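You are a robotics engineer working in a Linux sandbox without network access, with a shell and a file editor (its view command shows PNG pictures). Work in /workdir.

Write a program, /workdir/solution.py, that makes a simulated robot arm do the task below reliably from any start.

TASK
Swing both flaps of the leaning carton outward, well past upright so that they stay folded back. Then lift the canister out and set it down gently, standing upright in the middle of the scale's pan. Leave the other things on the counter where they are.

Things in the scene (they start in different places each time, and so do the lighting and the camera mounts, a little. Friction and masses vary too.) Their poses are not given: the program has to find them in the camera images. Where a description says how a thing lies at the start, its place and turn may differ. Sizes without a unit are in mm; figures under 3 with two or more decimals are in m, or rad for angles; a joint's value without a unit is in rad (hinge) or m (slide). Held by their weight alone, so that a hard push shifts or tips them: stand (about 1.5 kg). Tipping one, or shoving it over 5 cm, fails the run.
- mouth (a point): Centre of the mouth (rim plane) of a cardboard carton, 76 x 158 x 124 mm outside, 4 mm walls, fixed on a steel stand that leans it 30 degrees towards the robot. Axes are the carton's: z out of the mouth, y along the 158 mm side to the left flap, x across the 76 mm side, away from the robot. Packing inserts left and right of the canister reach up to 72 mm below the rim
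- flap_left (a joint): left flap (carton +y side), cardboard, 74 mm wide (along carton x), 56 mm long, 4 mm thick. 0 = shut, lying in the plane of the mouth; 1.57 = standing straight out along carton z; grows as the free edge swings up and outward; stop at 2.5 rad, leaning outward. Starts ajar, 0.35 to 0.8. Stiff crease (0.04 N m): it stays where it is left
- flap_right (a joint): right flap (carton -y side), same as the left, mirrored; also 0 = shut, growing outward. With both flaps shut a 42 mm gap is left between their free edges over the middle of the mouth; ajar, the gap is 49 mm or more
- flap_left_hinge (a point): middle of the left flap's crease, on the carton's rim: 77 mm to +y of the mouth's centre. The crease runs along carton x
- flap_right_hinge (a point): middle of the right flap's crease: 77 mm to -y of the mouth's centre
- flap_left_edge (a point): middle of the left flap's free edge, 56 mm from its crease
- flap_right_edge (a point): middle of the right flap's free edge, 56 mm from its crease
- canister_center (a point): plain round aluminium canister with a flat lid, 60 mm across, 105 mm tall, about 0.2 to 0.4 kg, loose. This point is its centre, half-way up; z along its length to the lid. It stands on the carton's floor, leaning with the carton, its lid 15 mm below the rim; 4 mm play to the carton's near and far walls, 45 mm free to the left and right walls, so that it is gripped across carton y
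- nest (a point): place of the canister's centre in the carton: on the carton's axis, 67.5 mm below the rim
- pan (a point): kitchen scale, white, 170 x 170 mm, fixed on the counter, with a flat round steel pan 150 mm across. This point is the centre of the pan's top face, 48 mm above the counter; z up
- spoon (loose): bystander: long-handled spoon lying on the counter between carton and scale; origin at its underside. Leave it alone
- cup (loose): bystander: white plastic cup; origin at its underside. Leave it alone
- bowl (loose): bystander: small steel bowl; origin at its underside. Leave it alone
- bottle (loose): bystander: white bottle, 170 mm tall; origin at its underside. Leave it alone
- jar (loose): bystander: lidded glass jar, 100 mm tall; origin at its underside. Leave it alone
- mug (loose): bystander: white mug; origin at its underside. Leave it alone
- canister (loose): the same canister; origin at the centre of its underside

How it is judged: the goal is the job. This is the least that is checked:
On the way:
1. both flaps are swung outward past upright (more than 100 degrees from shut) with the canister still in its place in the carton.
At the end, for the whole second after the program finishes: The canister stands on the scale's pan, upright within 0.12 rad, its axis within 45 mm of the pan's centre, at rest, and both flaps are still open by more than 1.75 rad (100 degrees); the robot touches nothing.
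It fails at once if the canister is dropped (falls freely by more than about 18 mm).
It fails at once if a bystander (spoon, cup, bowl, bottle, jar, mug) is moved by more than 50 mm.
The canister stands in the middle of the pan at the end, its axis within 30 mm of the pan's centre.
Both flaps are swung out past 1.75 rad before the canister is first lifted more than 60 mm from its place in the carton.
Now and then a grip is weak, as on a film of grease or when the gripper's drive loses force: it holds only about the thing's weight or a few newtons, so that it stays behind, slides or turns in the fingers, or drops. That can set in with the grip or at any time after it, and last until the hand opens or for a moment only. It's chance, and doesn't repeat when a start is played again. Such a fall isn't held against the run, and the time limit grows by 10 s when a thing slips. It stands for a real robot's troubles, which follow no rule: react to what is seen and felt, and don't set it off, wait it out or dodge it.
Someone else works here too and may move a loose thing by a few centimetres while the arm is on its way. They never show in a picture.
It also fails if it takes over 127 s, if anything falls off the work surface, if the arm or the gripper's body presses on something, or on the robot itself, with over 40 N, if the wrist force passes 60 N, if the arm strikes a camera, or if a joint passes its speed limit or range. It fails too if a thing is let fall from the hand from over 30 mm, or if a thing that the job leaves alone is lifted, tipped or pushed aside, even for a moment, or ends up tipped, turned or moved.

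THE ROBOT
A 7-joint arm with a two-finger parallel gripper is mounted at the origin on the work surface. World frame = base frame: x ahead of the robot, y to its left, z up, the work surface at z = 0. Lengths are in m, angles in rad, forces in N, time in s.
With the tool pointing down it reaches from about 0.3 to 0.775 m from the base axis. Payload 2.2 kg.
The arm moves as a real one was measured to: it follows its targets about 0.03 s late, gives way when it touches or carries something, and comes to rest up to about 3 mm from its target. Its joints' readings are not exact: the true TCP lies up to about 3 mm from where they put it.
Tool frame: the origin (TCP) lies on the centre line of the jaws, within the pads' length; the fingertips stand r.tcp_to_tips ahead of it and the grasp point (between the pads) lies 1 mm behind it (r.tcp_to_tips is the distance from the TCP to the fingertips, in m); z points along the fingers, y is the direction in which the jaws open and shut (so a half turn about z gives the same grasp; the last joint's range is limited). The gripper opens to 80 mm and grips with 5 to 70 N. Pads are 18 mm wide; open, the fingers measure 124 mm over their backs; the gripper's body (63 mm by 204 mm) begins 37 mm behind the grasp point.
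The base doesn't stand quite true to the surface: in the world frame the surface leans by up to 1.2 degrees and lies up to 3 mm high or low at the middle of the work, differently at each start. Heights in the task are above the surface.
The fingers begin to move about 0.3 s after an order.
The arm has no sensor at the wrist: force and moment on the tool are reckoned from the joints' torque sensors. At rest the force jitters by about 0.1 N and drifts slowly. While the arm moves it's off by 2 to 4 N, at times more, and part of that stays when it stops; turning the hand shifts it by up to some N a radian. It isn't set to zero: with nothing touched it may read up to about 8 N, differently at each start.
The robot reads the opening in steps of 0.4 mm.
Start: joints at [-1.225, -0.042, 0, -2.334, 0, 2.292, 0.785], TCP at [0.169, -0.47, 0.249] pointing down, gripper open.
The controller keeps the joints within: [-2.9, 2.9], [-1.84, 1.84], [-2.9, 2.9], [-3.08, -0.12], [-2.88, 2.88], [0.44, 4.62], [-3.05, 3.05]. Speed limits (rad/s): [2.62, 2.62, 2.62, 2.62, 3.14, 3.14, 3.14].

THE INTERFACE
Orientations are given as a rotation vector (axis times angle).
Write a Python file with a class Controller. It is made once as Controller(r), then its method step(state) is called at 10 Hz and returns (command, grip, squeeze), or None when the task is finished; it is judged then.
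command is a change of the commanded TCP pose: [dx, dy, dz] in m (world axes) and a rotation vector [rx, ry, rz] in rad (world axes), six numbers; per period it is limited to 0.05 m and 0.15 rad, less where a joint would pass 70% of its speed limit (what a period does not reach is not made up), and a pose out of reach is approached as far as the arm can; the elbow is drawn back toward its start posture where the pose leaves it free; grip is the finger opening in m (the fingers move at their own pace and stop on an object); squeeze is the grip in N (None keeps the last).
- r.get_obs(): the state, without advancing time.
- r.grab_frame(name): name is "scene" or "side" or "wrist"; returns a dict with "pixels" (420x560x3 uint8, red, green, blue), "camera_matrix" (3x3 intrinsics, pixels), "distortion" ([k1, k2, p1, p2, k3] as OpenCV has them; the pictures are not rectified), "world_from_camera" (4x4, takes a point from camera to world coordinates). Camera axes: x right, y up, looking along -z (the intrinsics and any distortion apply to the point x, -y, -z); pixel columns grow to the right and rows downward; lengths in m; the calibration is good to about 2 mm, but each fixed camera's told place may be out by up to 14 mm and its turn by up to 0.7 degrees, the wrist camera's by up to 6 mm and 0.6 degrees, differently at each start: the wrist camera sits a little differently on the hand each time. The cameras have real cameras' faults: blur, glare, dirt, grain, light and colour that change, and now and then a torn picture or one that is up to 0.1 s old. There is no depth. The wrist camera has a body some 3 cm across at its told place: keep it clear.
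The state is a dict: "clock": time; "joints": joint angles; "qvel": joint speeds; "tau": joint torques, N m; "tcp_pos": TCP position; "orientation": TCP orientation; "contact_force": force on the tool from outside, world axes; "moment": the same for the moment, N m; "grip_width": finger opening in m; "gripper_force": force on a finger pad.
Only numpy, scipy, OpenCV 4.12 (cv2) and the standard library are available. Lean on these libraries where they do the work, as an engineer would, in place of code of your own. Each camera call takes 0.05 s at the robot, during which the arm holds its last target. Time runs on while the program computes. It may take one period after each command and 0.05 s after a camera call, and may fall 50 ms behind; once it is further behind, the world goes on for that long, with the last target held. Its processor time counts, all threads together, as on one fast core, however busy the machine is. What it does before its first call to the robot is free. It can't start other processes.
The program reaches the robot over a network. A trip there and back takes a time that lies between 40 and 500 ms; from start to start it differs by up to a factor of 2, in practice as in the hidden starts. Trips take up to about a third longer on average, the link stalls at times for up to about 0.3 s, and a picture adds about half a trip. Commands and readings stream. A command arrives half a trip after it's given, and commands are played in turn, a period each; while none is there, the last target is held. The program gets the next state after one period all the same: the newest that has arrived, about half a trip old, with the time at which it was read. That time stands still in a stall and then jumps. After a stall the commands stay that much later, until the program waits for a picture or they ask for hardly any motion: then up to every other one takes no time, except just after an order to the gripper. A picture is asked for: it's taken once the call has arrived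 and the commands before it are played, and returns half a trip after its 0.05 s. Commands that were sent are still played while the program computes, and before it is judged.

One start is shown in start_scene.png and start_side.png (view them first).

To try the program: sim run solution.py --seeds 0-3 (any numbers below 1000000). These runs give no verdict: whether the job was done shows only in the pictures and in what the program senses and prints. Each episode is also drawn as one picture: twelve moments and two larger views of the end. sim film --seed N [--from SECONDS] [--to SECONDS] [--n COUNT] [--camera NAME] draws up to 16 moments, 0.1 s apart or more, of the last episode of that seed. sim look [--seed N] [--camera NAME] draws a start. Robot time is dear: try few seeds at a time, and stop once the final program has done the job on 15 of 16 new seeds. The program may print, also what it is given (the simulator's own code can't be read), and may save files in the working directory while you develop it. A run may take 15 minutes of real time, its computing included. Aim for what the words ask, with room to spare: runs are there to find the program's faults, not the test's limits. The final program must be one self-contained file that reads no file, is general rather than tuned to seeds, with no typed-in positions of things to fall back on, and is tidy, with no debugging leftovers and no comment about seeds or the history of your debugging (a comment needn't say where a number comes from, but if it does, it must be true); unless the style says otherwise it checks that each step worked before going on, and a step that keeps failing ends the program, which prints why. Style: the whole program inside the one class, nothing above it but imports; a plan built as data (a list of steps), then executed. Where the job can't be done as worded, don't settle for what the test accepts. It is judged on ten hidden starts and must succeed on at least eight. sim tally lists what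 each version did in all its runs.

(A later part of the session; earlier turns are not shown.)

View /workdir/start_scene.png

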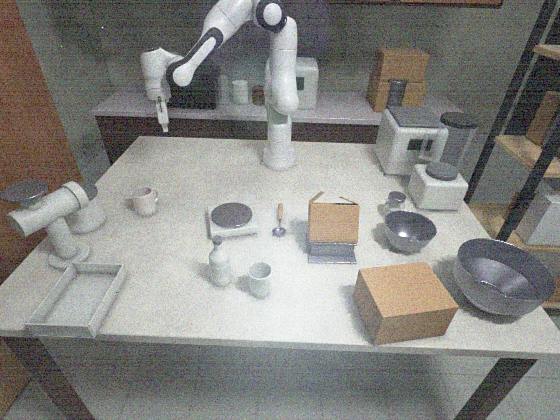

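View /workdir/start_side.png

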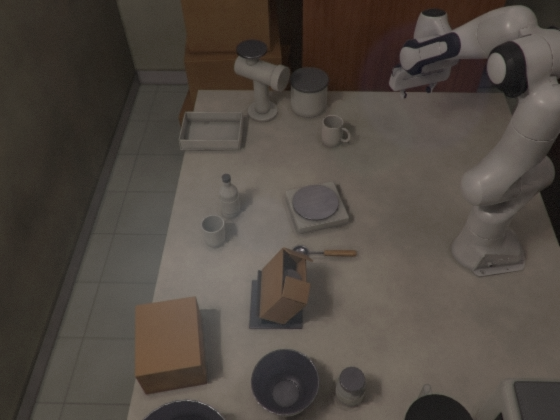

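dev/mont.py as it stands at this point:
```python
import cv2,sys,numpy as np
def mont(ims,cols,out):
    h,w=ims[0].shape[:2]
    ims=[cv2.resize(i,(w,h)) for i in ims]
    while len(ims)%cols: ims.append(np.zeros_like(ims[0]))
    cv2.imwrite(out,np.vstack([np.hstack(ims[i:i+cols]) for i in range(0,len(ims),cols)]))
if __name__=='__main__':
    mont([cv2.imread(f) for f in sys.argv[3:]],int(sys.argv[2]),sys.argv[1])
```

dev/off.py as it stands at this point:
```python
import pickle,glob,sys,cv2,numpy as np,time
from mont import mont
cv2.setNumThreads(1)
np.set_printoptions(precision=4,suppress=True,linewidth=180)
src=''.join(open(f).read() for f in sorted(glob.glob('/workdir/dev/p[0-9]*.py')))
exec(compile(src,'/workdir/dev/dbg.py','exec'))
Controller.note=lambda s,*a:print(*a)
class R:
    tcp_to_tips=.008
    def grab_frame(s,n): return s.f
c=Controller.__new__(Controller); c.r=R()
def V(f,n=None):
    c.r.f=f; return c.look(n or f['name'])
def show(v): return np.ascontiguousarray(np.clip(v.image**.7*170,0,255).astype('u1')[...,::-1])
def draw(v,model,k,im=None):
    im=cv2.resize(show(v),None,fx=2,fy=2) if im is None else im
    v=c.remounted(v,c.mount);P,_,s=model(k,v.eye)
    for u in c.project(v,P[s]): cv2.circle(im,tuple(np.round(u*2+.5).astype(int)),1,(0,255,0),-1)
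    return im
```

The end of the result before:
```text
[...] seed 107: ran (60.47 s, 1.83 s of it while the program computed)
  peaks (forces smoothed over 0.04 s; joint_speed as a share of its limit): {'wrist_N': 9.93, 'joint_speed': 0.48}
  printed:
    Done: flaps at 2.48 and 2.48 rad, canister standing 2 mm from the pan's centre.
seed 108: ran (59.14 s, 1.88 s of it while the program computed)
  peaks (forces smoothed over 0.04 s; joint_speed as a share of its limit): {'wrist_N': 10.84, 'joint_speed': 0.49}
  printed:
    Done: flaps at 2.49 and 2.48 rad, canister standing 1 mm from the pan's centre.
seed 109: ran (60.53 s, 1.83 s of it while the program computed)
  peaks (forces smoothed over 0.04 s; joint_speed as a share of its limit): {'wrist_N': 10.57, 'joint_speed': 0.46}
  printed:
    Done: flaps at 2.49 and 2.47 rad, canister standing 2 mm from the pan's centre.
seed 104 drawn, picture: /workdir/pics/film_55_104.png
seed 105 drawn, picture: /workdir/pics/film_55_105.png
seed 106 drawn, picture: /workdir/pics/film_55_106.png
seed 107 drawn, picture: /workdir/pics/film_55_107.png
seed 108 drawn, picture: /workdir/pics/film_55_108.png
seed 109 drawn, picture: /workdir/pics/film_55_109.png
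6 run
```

```bash
cd /workdir; sim run solution.py --seeds 110-115 | grep -v drawn; cd dev; python3 -c "
from mont import *
import glob
for out,rg in(('a.png',range(100,108)),('b.png',range(108,116))):
    o=[]
    for s in rg:
        im=cv2.imread(glob.glob('../pics/film_*_%d.png'%s)[0])
        o+=[cv2.resize(x,(360,270),interpolation=cv2.INTER_CUBIC) for x in(im[60:195,50:250],im[510:645,950:1150],im[675:,:600])]
    mont(o,6,out)"
```

View /workdir/dev/a.png

View /workdir/dev/b.png

```text
seed 110: ran (64.89 s, 1.88 s of it while the program computed)
  peaks (forces smoothed over 0.04 s; joint_speed as a share of its limit): {'wrist_N': 8.04, 'joint_speed': 0.47}
  printed:
    Done: flaps at 2.47 and 2.48 rad, canister standing 2 mm from the pan's centre.
seed 111: ran (63.69 s, 1.81 s of it while the program computed)
  peaks (forces smoothed over 0.04 s; joint_speed as a share of its limit): {'wrist_N': 14.5, 'joint_speed': 0.56}
  printed:
    Done: flaps at 2.38 and 2.52 rad, canister standing 2 mm from the pan's centre.
seed 112: ran (12.98 s, 0.29 s of it while the program computed)
  peaks (forces smoothed over 0.04 s; joint_speed as a share of its limit): {'wrist_N': 2.41, 'joint_speed': 0.22}
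  printed:
    4.7 s: 'measure pan' failed: the circle that was seen from afar is not the pan
    6.3 s: 'measure pan' failed: the circle that was seen from afar is not the pan
    9.7 s: 'measure pan' failed: the circle that was seen from afar is not the pan
    11.5 s: 'measure pan' failed: the circle that was seen from afar is not the pan
    Giving up: 'measure pan' failed 4 times.
seed 113: ran (76.1 s, 2.33 s of it while the program computed)
  peaks (forces smoothed over 0.04 s; joint_speed as a share of its limit): {'wrist_N': 12.49, 'joint_speed': 0.5}
  printed:
    44.7 s: 'lift' failed: the canister is slipping
    Done: flaps at 2.38 and 2.52 rad, canister standing 1 mm from the pan's centre.
seed 114: ran (64.27 s, 1.92 s of it while the program computed)
  peaks (forces smoothed over 0.04 s; joint_speed as a share of its limit): {'wrist_N': 10.14, 'joint_speed': 0.47}
  printed:
    Done: flaps at 2.54 and 2.41 rad, canister standing 3 mm from the pan's centre.
seed 115: ran (59.68 s, 1.88 s of it while the program computed)
  peaks (forces smoothed over 0.04 s; joint_speed as a share of its limit): {'wrist_N': 9.68, 'joint_speed': 0.43}
  printed:
    Done: flaps at 2.53 and 2.45 rad, canister standing 3 mm from the pan's centre.
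6 run
```

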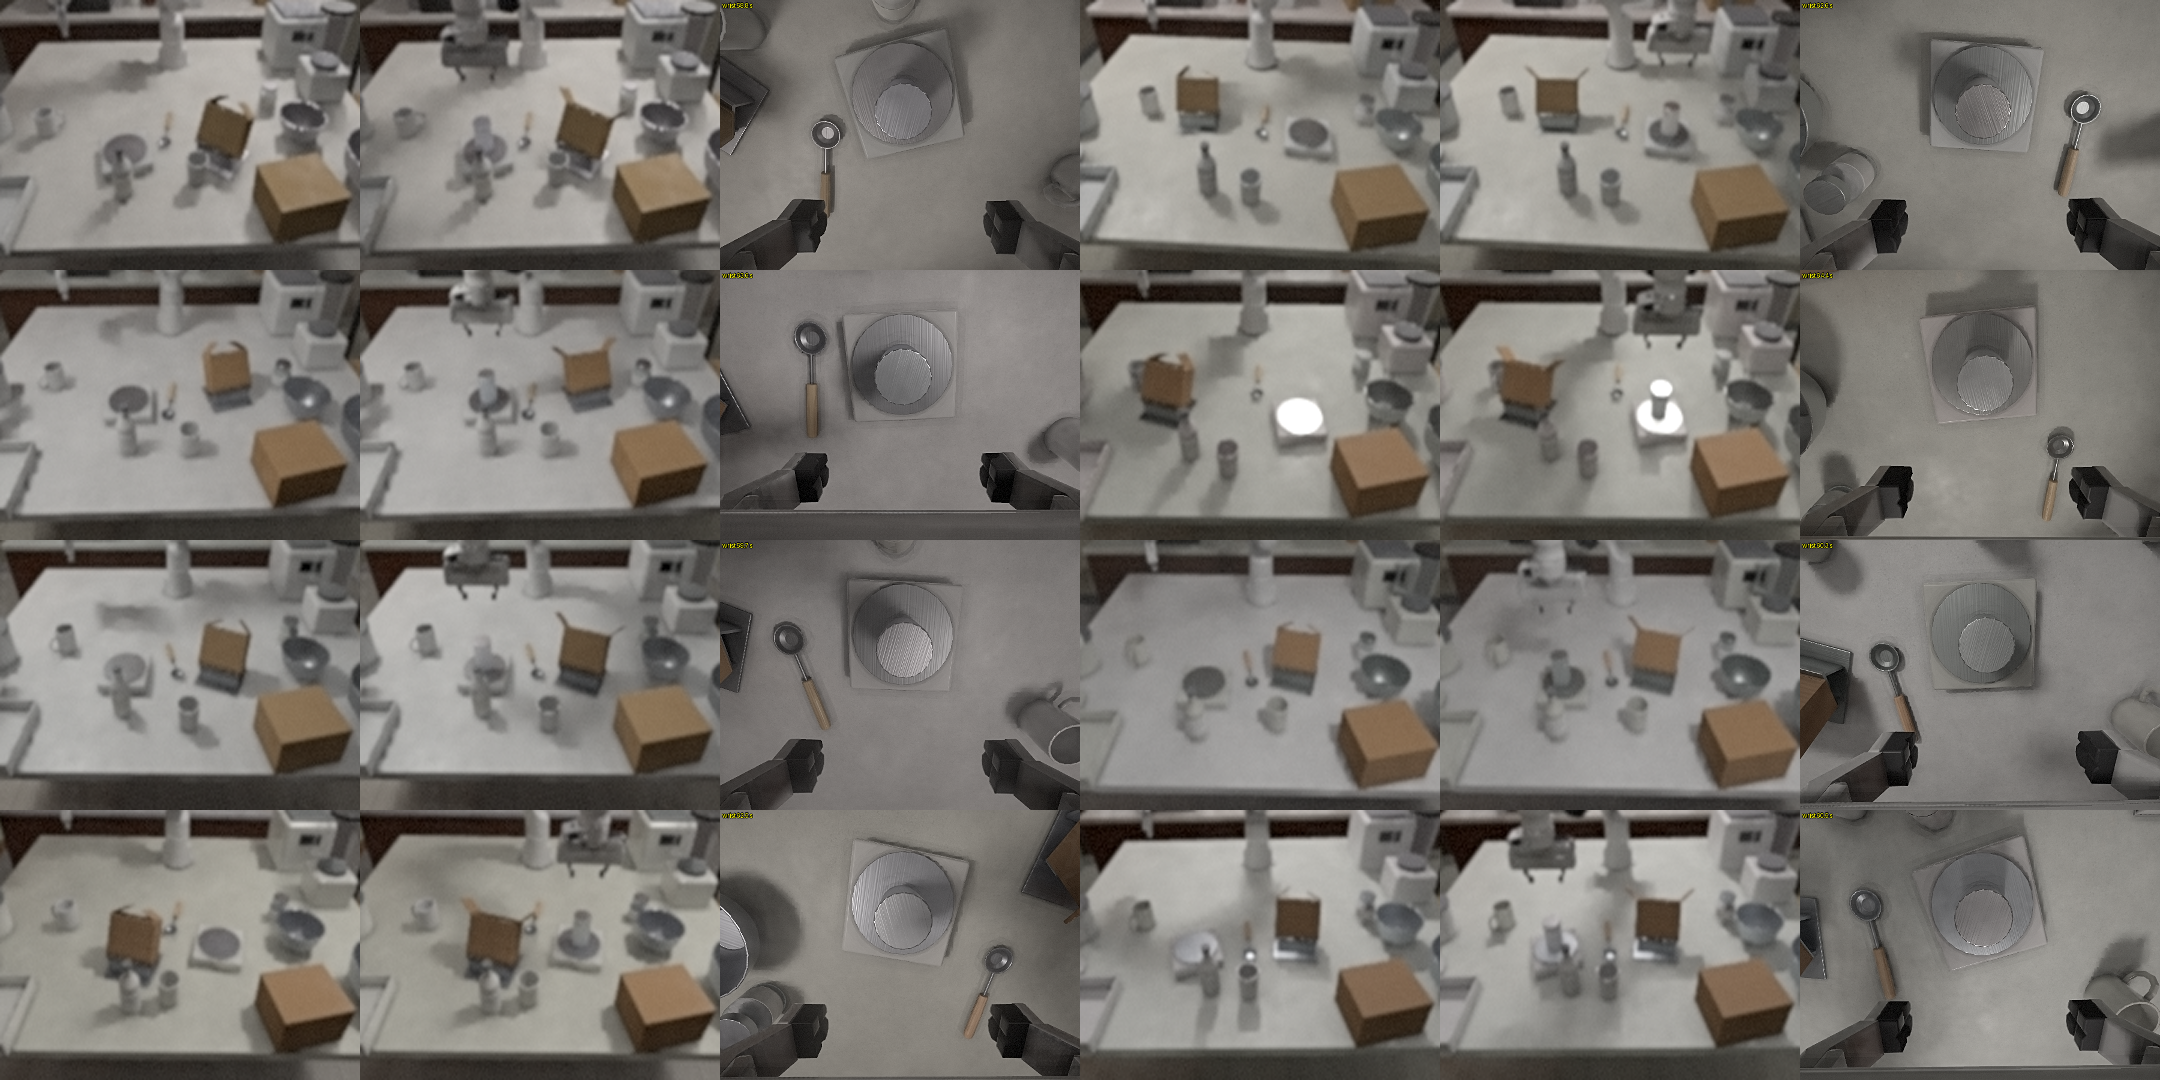

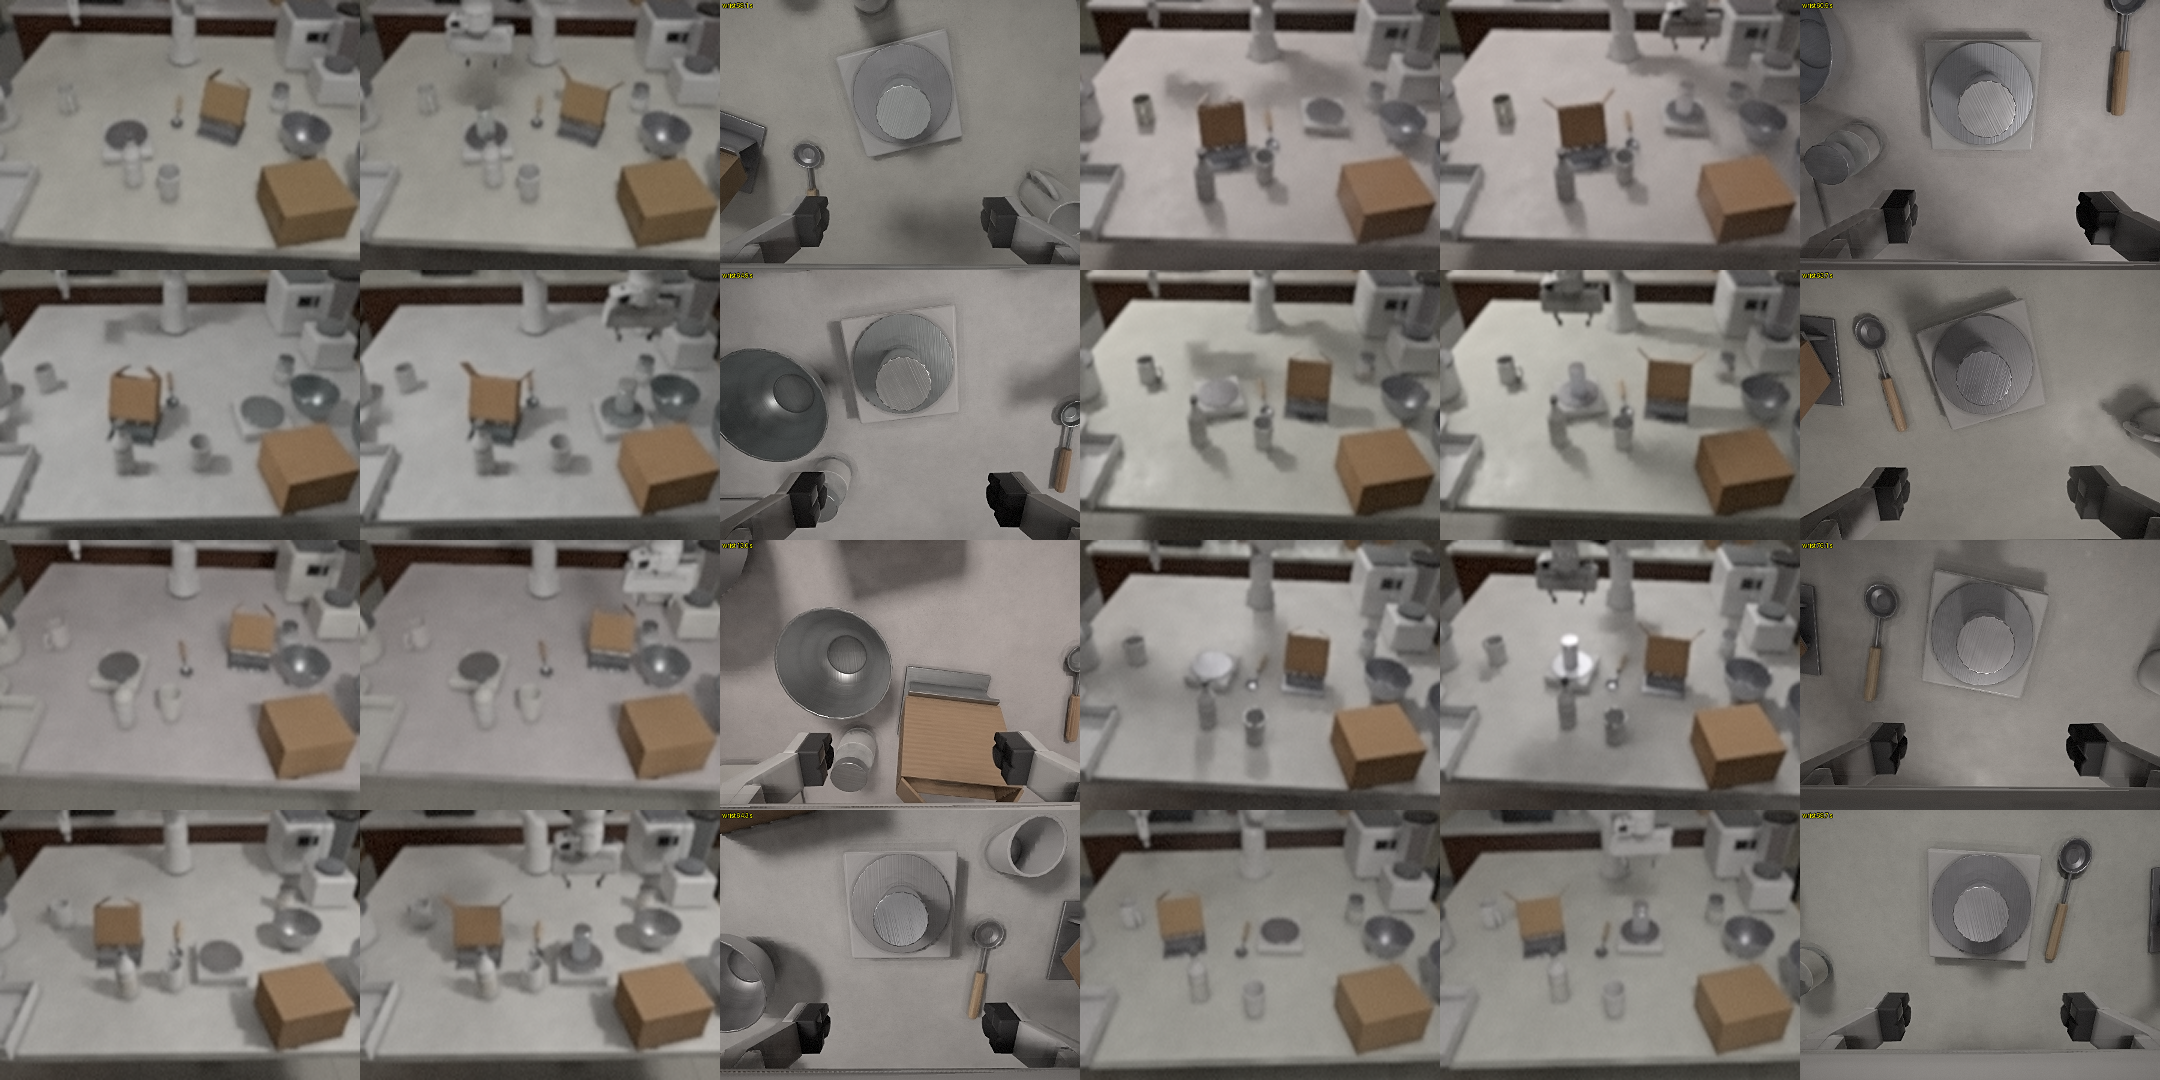

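```bash
cd /workdir; sim film --seed 112 --from 4.5 --to 6.2 --n 2 --camera wrist | tee dev/o.txt; cp $(grep -o '/workdir/pics/[^ ]*png' dev/o.txt) dev/a.png; sim tally | tail -30; grep -nE "note\(|pickle|open\(|seed|dbg" solution.py; wc -l solution.py
```

View /workdir/dev/a.png

```text
picture: /workdir/pics/part_0_112.png
versions 1-3: 19 runs
version 4, dev/dbg.py: 2 runs, on seeds 6-7; peak wrist force 12 N, highest fall 0 mm, largest shift of a thing to be left alone 0 mm
version 5, dev/dbg.py: 4 runs, on seeds 8-11; peak wrist force 14 N, highest fall 1 mm, largest shift of a thing to be left alone 0 mm
version 6, dev/dbg.py: 4 runs, on seeds 12-15; peak wrist force 12 N, highest fall 0 mm, largest shift of a thing to be left alone 0 mm
version 7, dev/inj.py: 2 runs, on seeds 16-17; peak wrist force 33 N, highest fall 142 mm, largest shift of a thing to be left alone 103 mm
version 8, dev/dbg.py: 6 runs, on seeds 18-23; peak wrist force 16 N, highest fall 0 mm, largest shift of a thing to be left alone 0 mm
version 9, dev/inj.py: 1 runs, on seeds 18; peak wrist force 13 N, highest fall 1 mm, largest shift of a thing to be left alone 0 mm
version 10, dev/inj.py: 1 runs, on seeds 24; peak wrist force 13 N, highest fall 0 mm, largest shift of a thing to be left alone 0 mm
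version 11, dev/inj.py: 1 runs, on seeds 14; peak wrist force 10 N, highest fall 0 mm, largest shift of a thing to be left alone 0 mm
version 12, dev/inj.py: 1 runs, on seeds 24; peak wrist force 11 N, highest fall 0 mm, largest shift of a thing to be left alone 0 mm
version 13, dev/dbg.py: 3 runs, on seeds 16,25-26; peak wrist force 20 N, highest fall 0 mm, largest shift of a thing to be left alone 0 mm
version 14, dev/dbg.py: 1 runs, on seeds 26; peak wrist force 10 N, highest fall 0 mm, largest shift of a thing to be left alone 0 mm
version 15, solution.py as it stands: 16 runs, on seeds 100-115; peak wrist force 17 N, highest fall 0 mm, largest shift of a thing to be left alone 0 mm
975 solution.py
```

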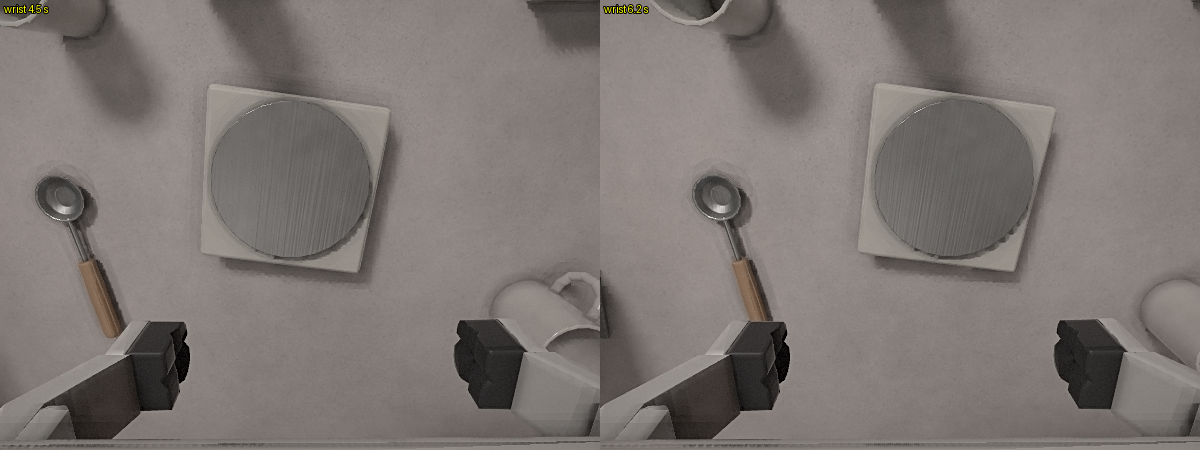

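```bash
cd /workdir; cat > dev/t12.py <<'E'
from off import *
c.mount=np.zeros(6)
for fn in sorted(glob.glob('data/r_*')+glob.glob('data/col*')):
    F=pickle.load(open(fn,'rb'));F=F[0] if 'r_' in fn else F
    v=V(F[2]);print([(round(float(q),2),p.round(2).tolist()) for p,q in (c.fit_edges([v],c.pan_outline,p,[.02]*3,(10,5,3)) for p in c.find_pans([v])[:3])])
E
python3 dev/t12.py; sim look --seed 112 --camera wrist | tee dev/o.txt; cp $(grep -o '/workdir/pics/[^ ]*png' dev/o.txt) dev/a.png
```

View /workdir/dev/a.png

```text
[(0.94, [0.51, -0.29, 0.04]), (0.19, [0.5, -0.13, 0.06]), (0.22, [0.35, 0.07, 0.04])]
[(0.83, [0.54, 0.17, 0.05]), (0.71, [0.56, 0.4, 0.07]), (0.17, [0.48, -0.04, 0.07])]
[(0.92, [0.59, -0.14, 0.04]), (0.36, [0.2, -0.19, 0.05]), (0.08, [0.38, -0.13, 0.05])]
[(0.79, [0.52, 0.31, 0.05]), (0.25, [0.52, 0.16, 0.07]), (0.25, [0.33, 0.36, 0.05])]
[(1.0, [0.53, -0.14, 0.05]), (0.29, [0.52, 0.07, 0.04]), (0.32, [0.39, 0.14, 0.05])]
[(0.92, [0.61, 0.31, 0.06]), (0.38, [0.52, 0.49, 0.04]), (0.21, [0.46, 0.3, 0.07])]
[(0.83, [0.52, 0.22, 0.05]), (0.56, [0.54, 0.45, 0.05]), (0.14, [0.25, 0.12, 0.05])]
[(0.92, [0.57, -0.29, 0.06]), (0.29, [0.53, -0.15, 0.08]), (0.17, [0.42, -0.34, 0.06])]
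[(0.94, [0.52, 0.1, 0.05]), (0.23, [0.43, 0.1, 0.07]), (0.32, [0.31, 0.03, 0.08])]
[(0.92, [0.54, -0.26, 0.05]), (0.31, [0.5, -0.12, 0.04]), (0.21, [0.53, -0.41, 0.05])]
[(0.79, [0.62, 0.26, 0.06]), (0.23, [0.61, 0.48, 0.05]), (0.12, [0.42, 0.16, 0.05])]
[(1.0, [0.58, -0.19, 0.06]), (0.08, [0.33, -0.13, 0.03]), (0.21, [0.42, -0.12, 0.03])]
[(0.88, [0.68, 0.23, 0.05]), (0.33, [0.67, 0.39, 0.04]), (0.52, [0.62, 0.47, 0.07])]
[(0.94, [0.52, 0.1, 0.05]), (0.23, [0.43, 0.1, 0.07]), (0.32, [0.31, 0.03, 0.08])]
[(0.98, [0.59, -0.14, 0.05]), (0.08, [0.61, -0.32, 0.05]), (0.67, [0.45, -0.48, 0.04])]
[(0.77, [0.57, -0.13, 0.05]), (0.29, [0.5, 0.08, 0.08]), (0.17, [0.29, -0.22, 0.06])]
[(0.71, [0.57, -0.13, 0.05]), (0.25, [0.5, 0.07, 0.08]), (0.14, [0.3, -0.22, 0.06])]
[(0.71, [0.59, 0.23, 0.05]), (0.73, [0.59, 0.43, 0.11]), (0.35, [0.58, -0.0, 0.06])]
[(0.92, [0.56, -0.13, 0.06]), (0.2, [0.32, -0.23, 0.06]), (0.15, [0.41, -0.06, 0.04])]
[(0.77, [0.68, 0.11, 0.05]), (0.55, [0.6, 0.36, 0.06]), (0.21, [0.72, 0.25, 0.08])]
[(0.88, [0.68, 0.23, 0.05]), (0.33, [0.67, 0.39, 0.04]), (0.52, [0.62, 0.47, 0.07])]
[(0.96, [0.54, 0.21, 0.05]), (0.67, [0.57, 0.46, 0.05]), (0.04, [0.34, 0.17, 0.04])]
[(0.79, [0.62, 0.26, 0.06]), (0.49, [0.57, 0.47, 0.06]), (0.54, [0.48, -0.05, 0.06])]
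[(0.81, [0.68, 0.11, 0.05]), (0.55, [0.6, 0.36, 0.07]), (0.19, [0.72, 0.25, 0.08])]
[(0.77, [0.6, 0.14, 0.06]), (0.08, [0.57, 0.31, 0.05]), (0.31, [0.48, -0.1, 0.05])]
[(0.98, [0.58, 0.22, 0.05]), (0.6, [0.63, 0.39, 0.04]), (0.23, [0.48, 0.09, 0.05])]
picture: /workdir/pics/look_14.png
```

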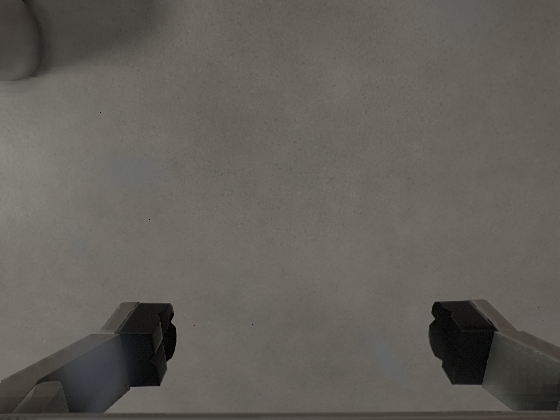

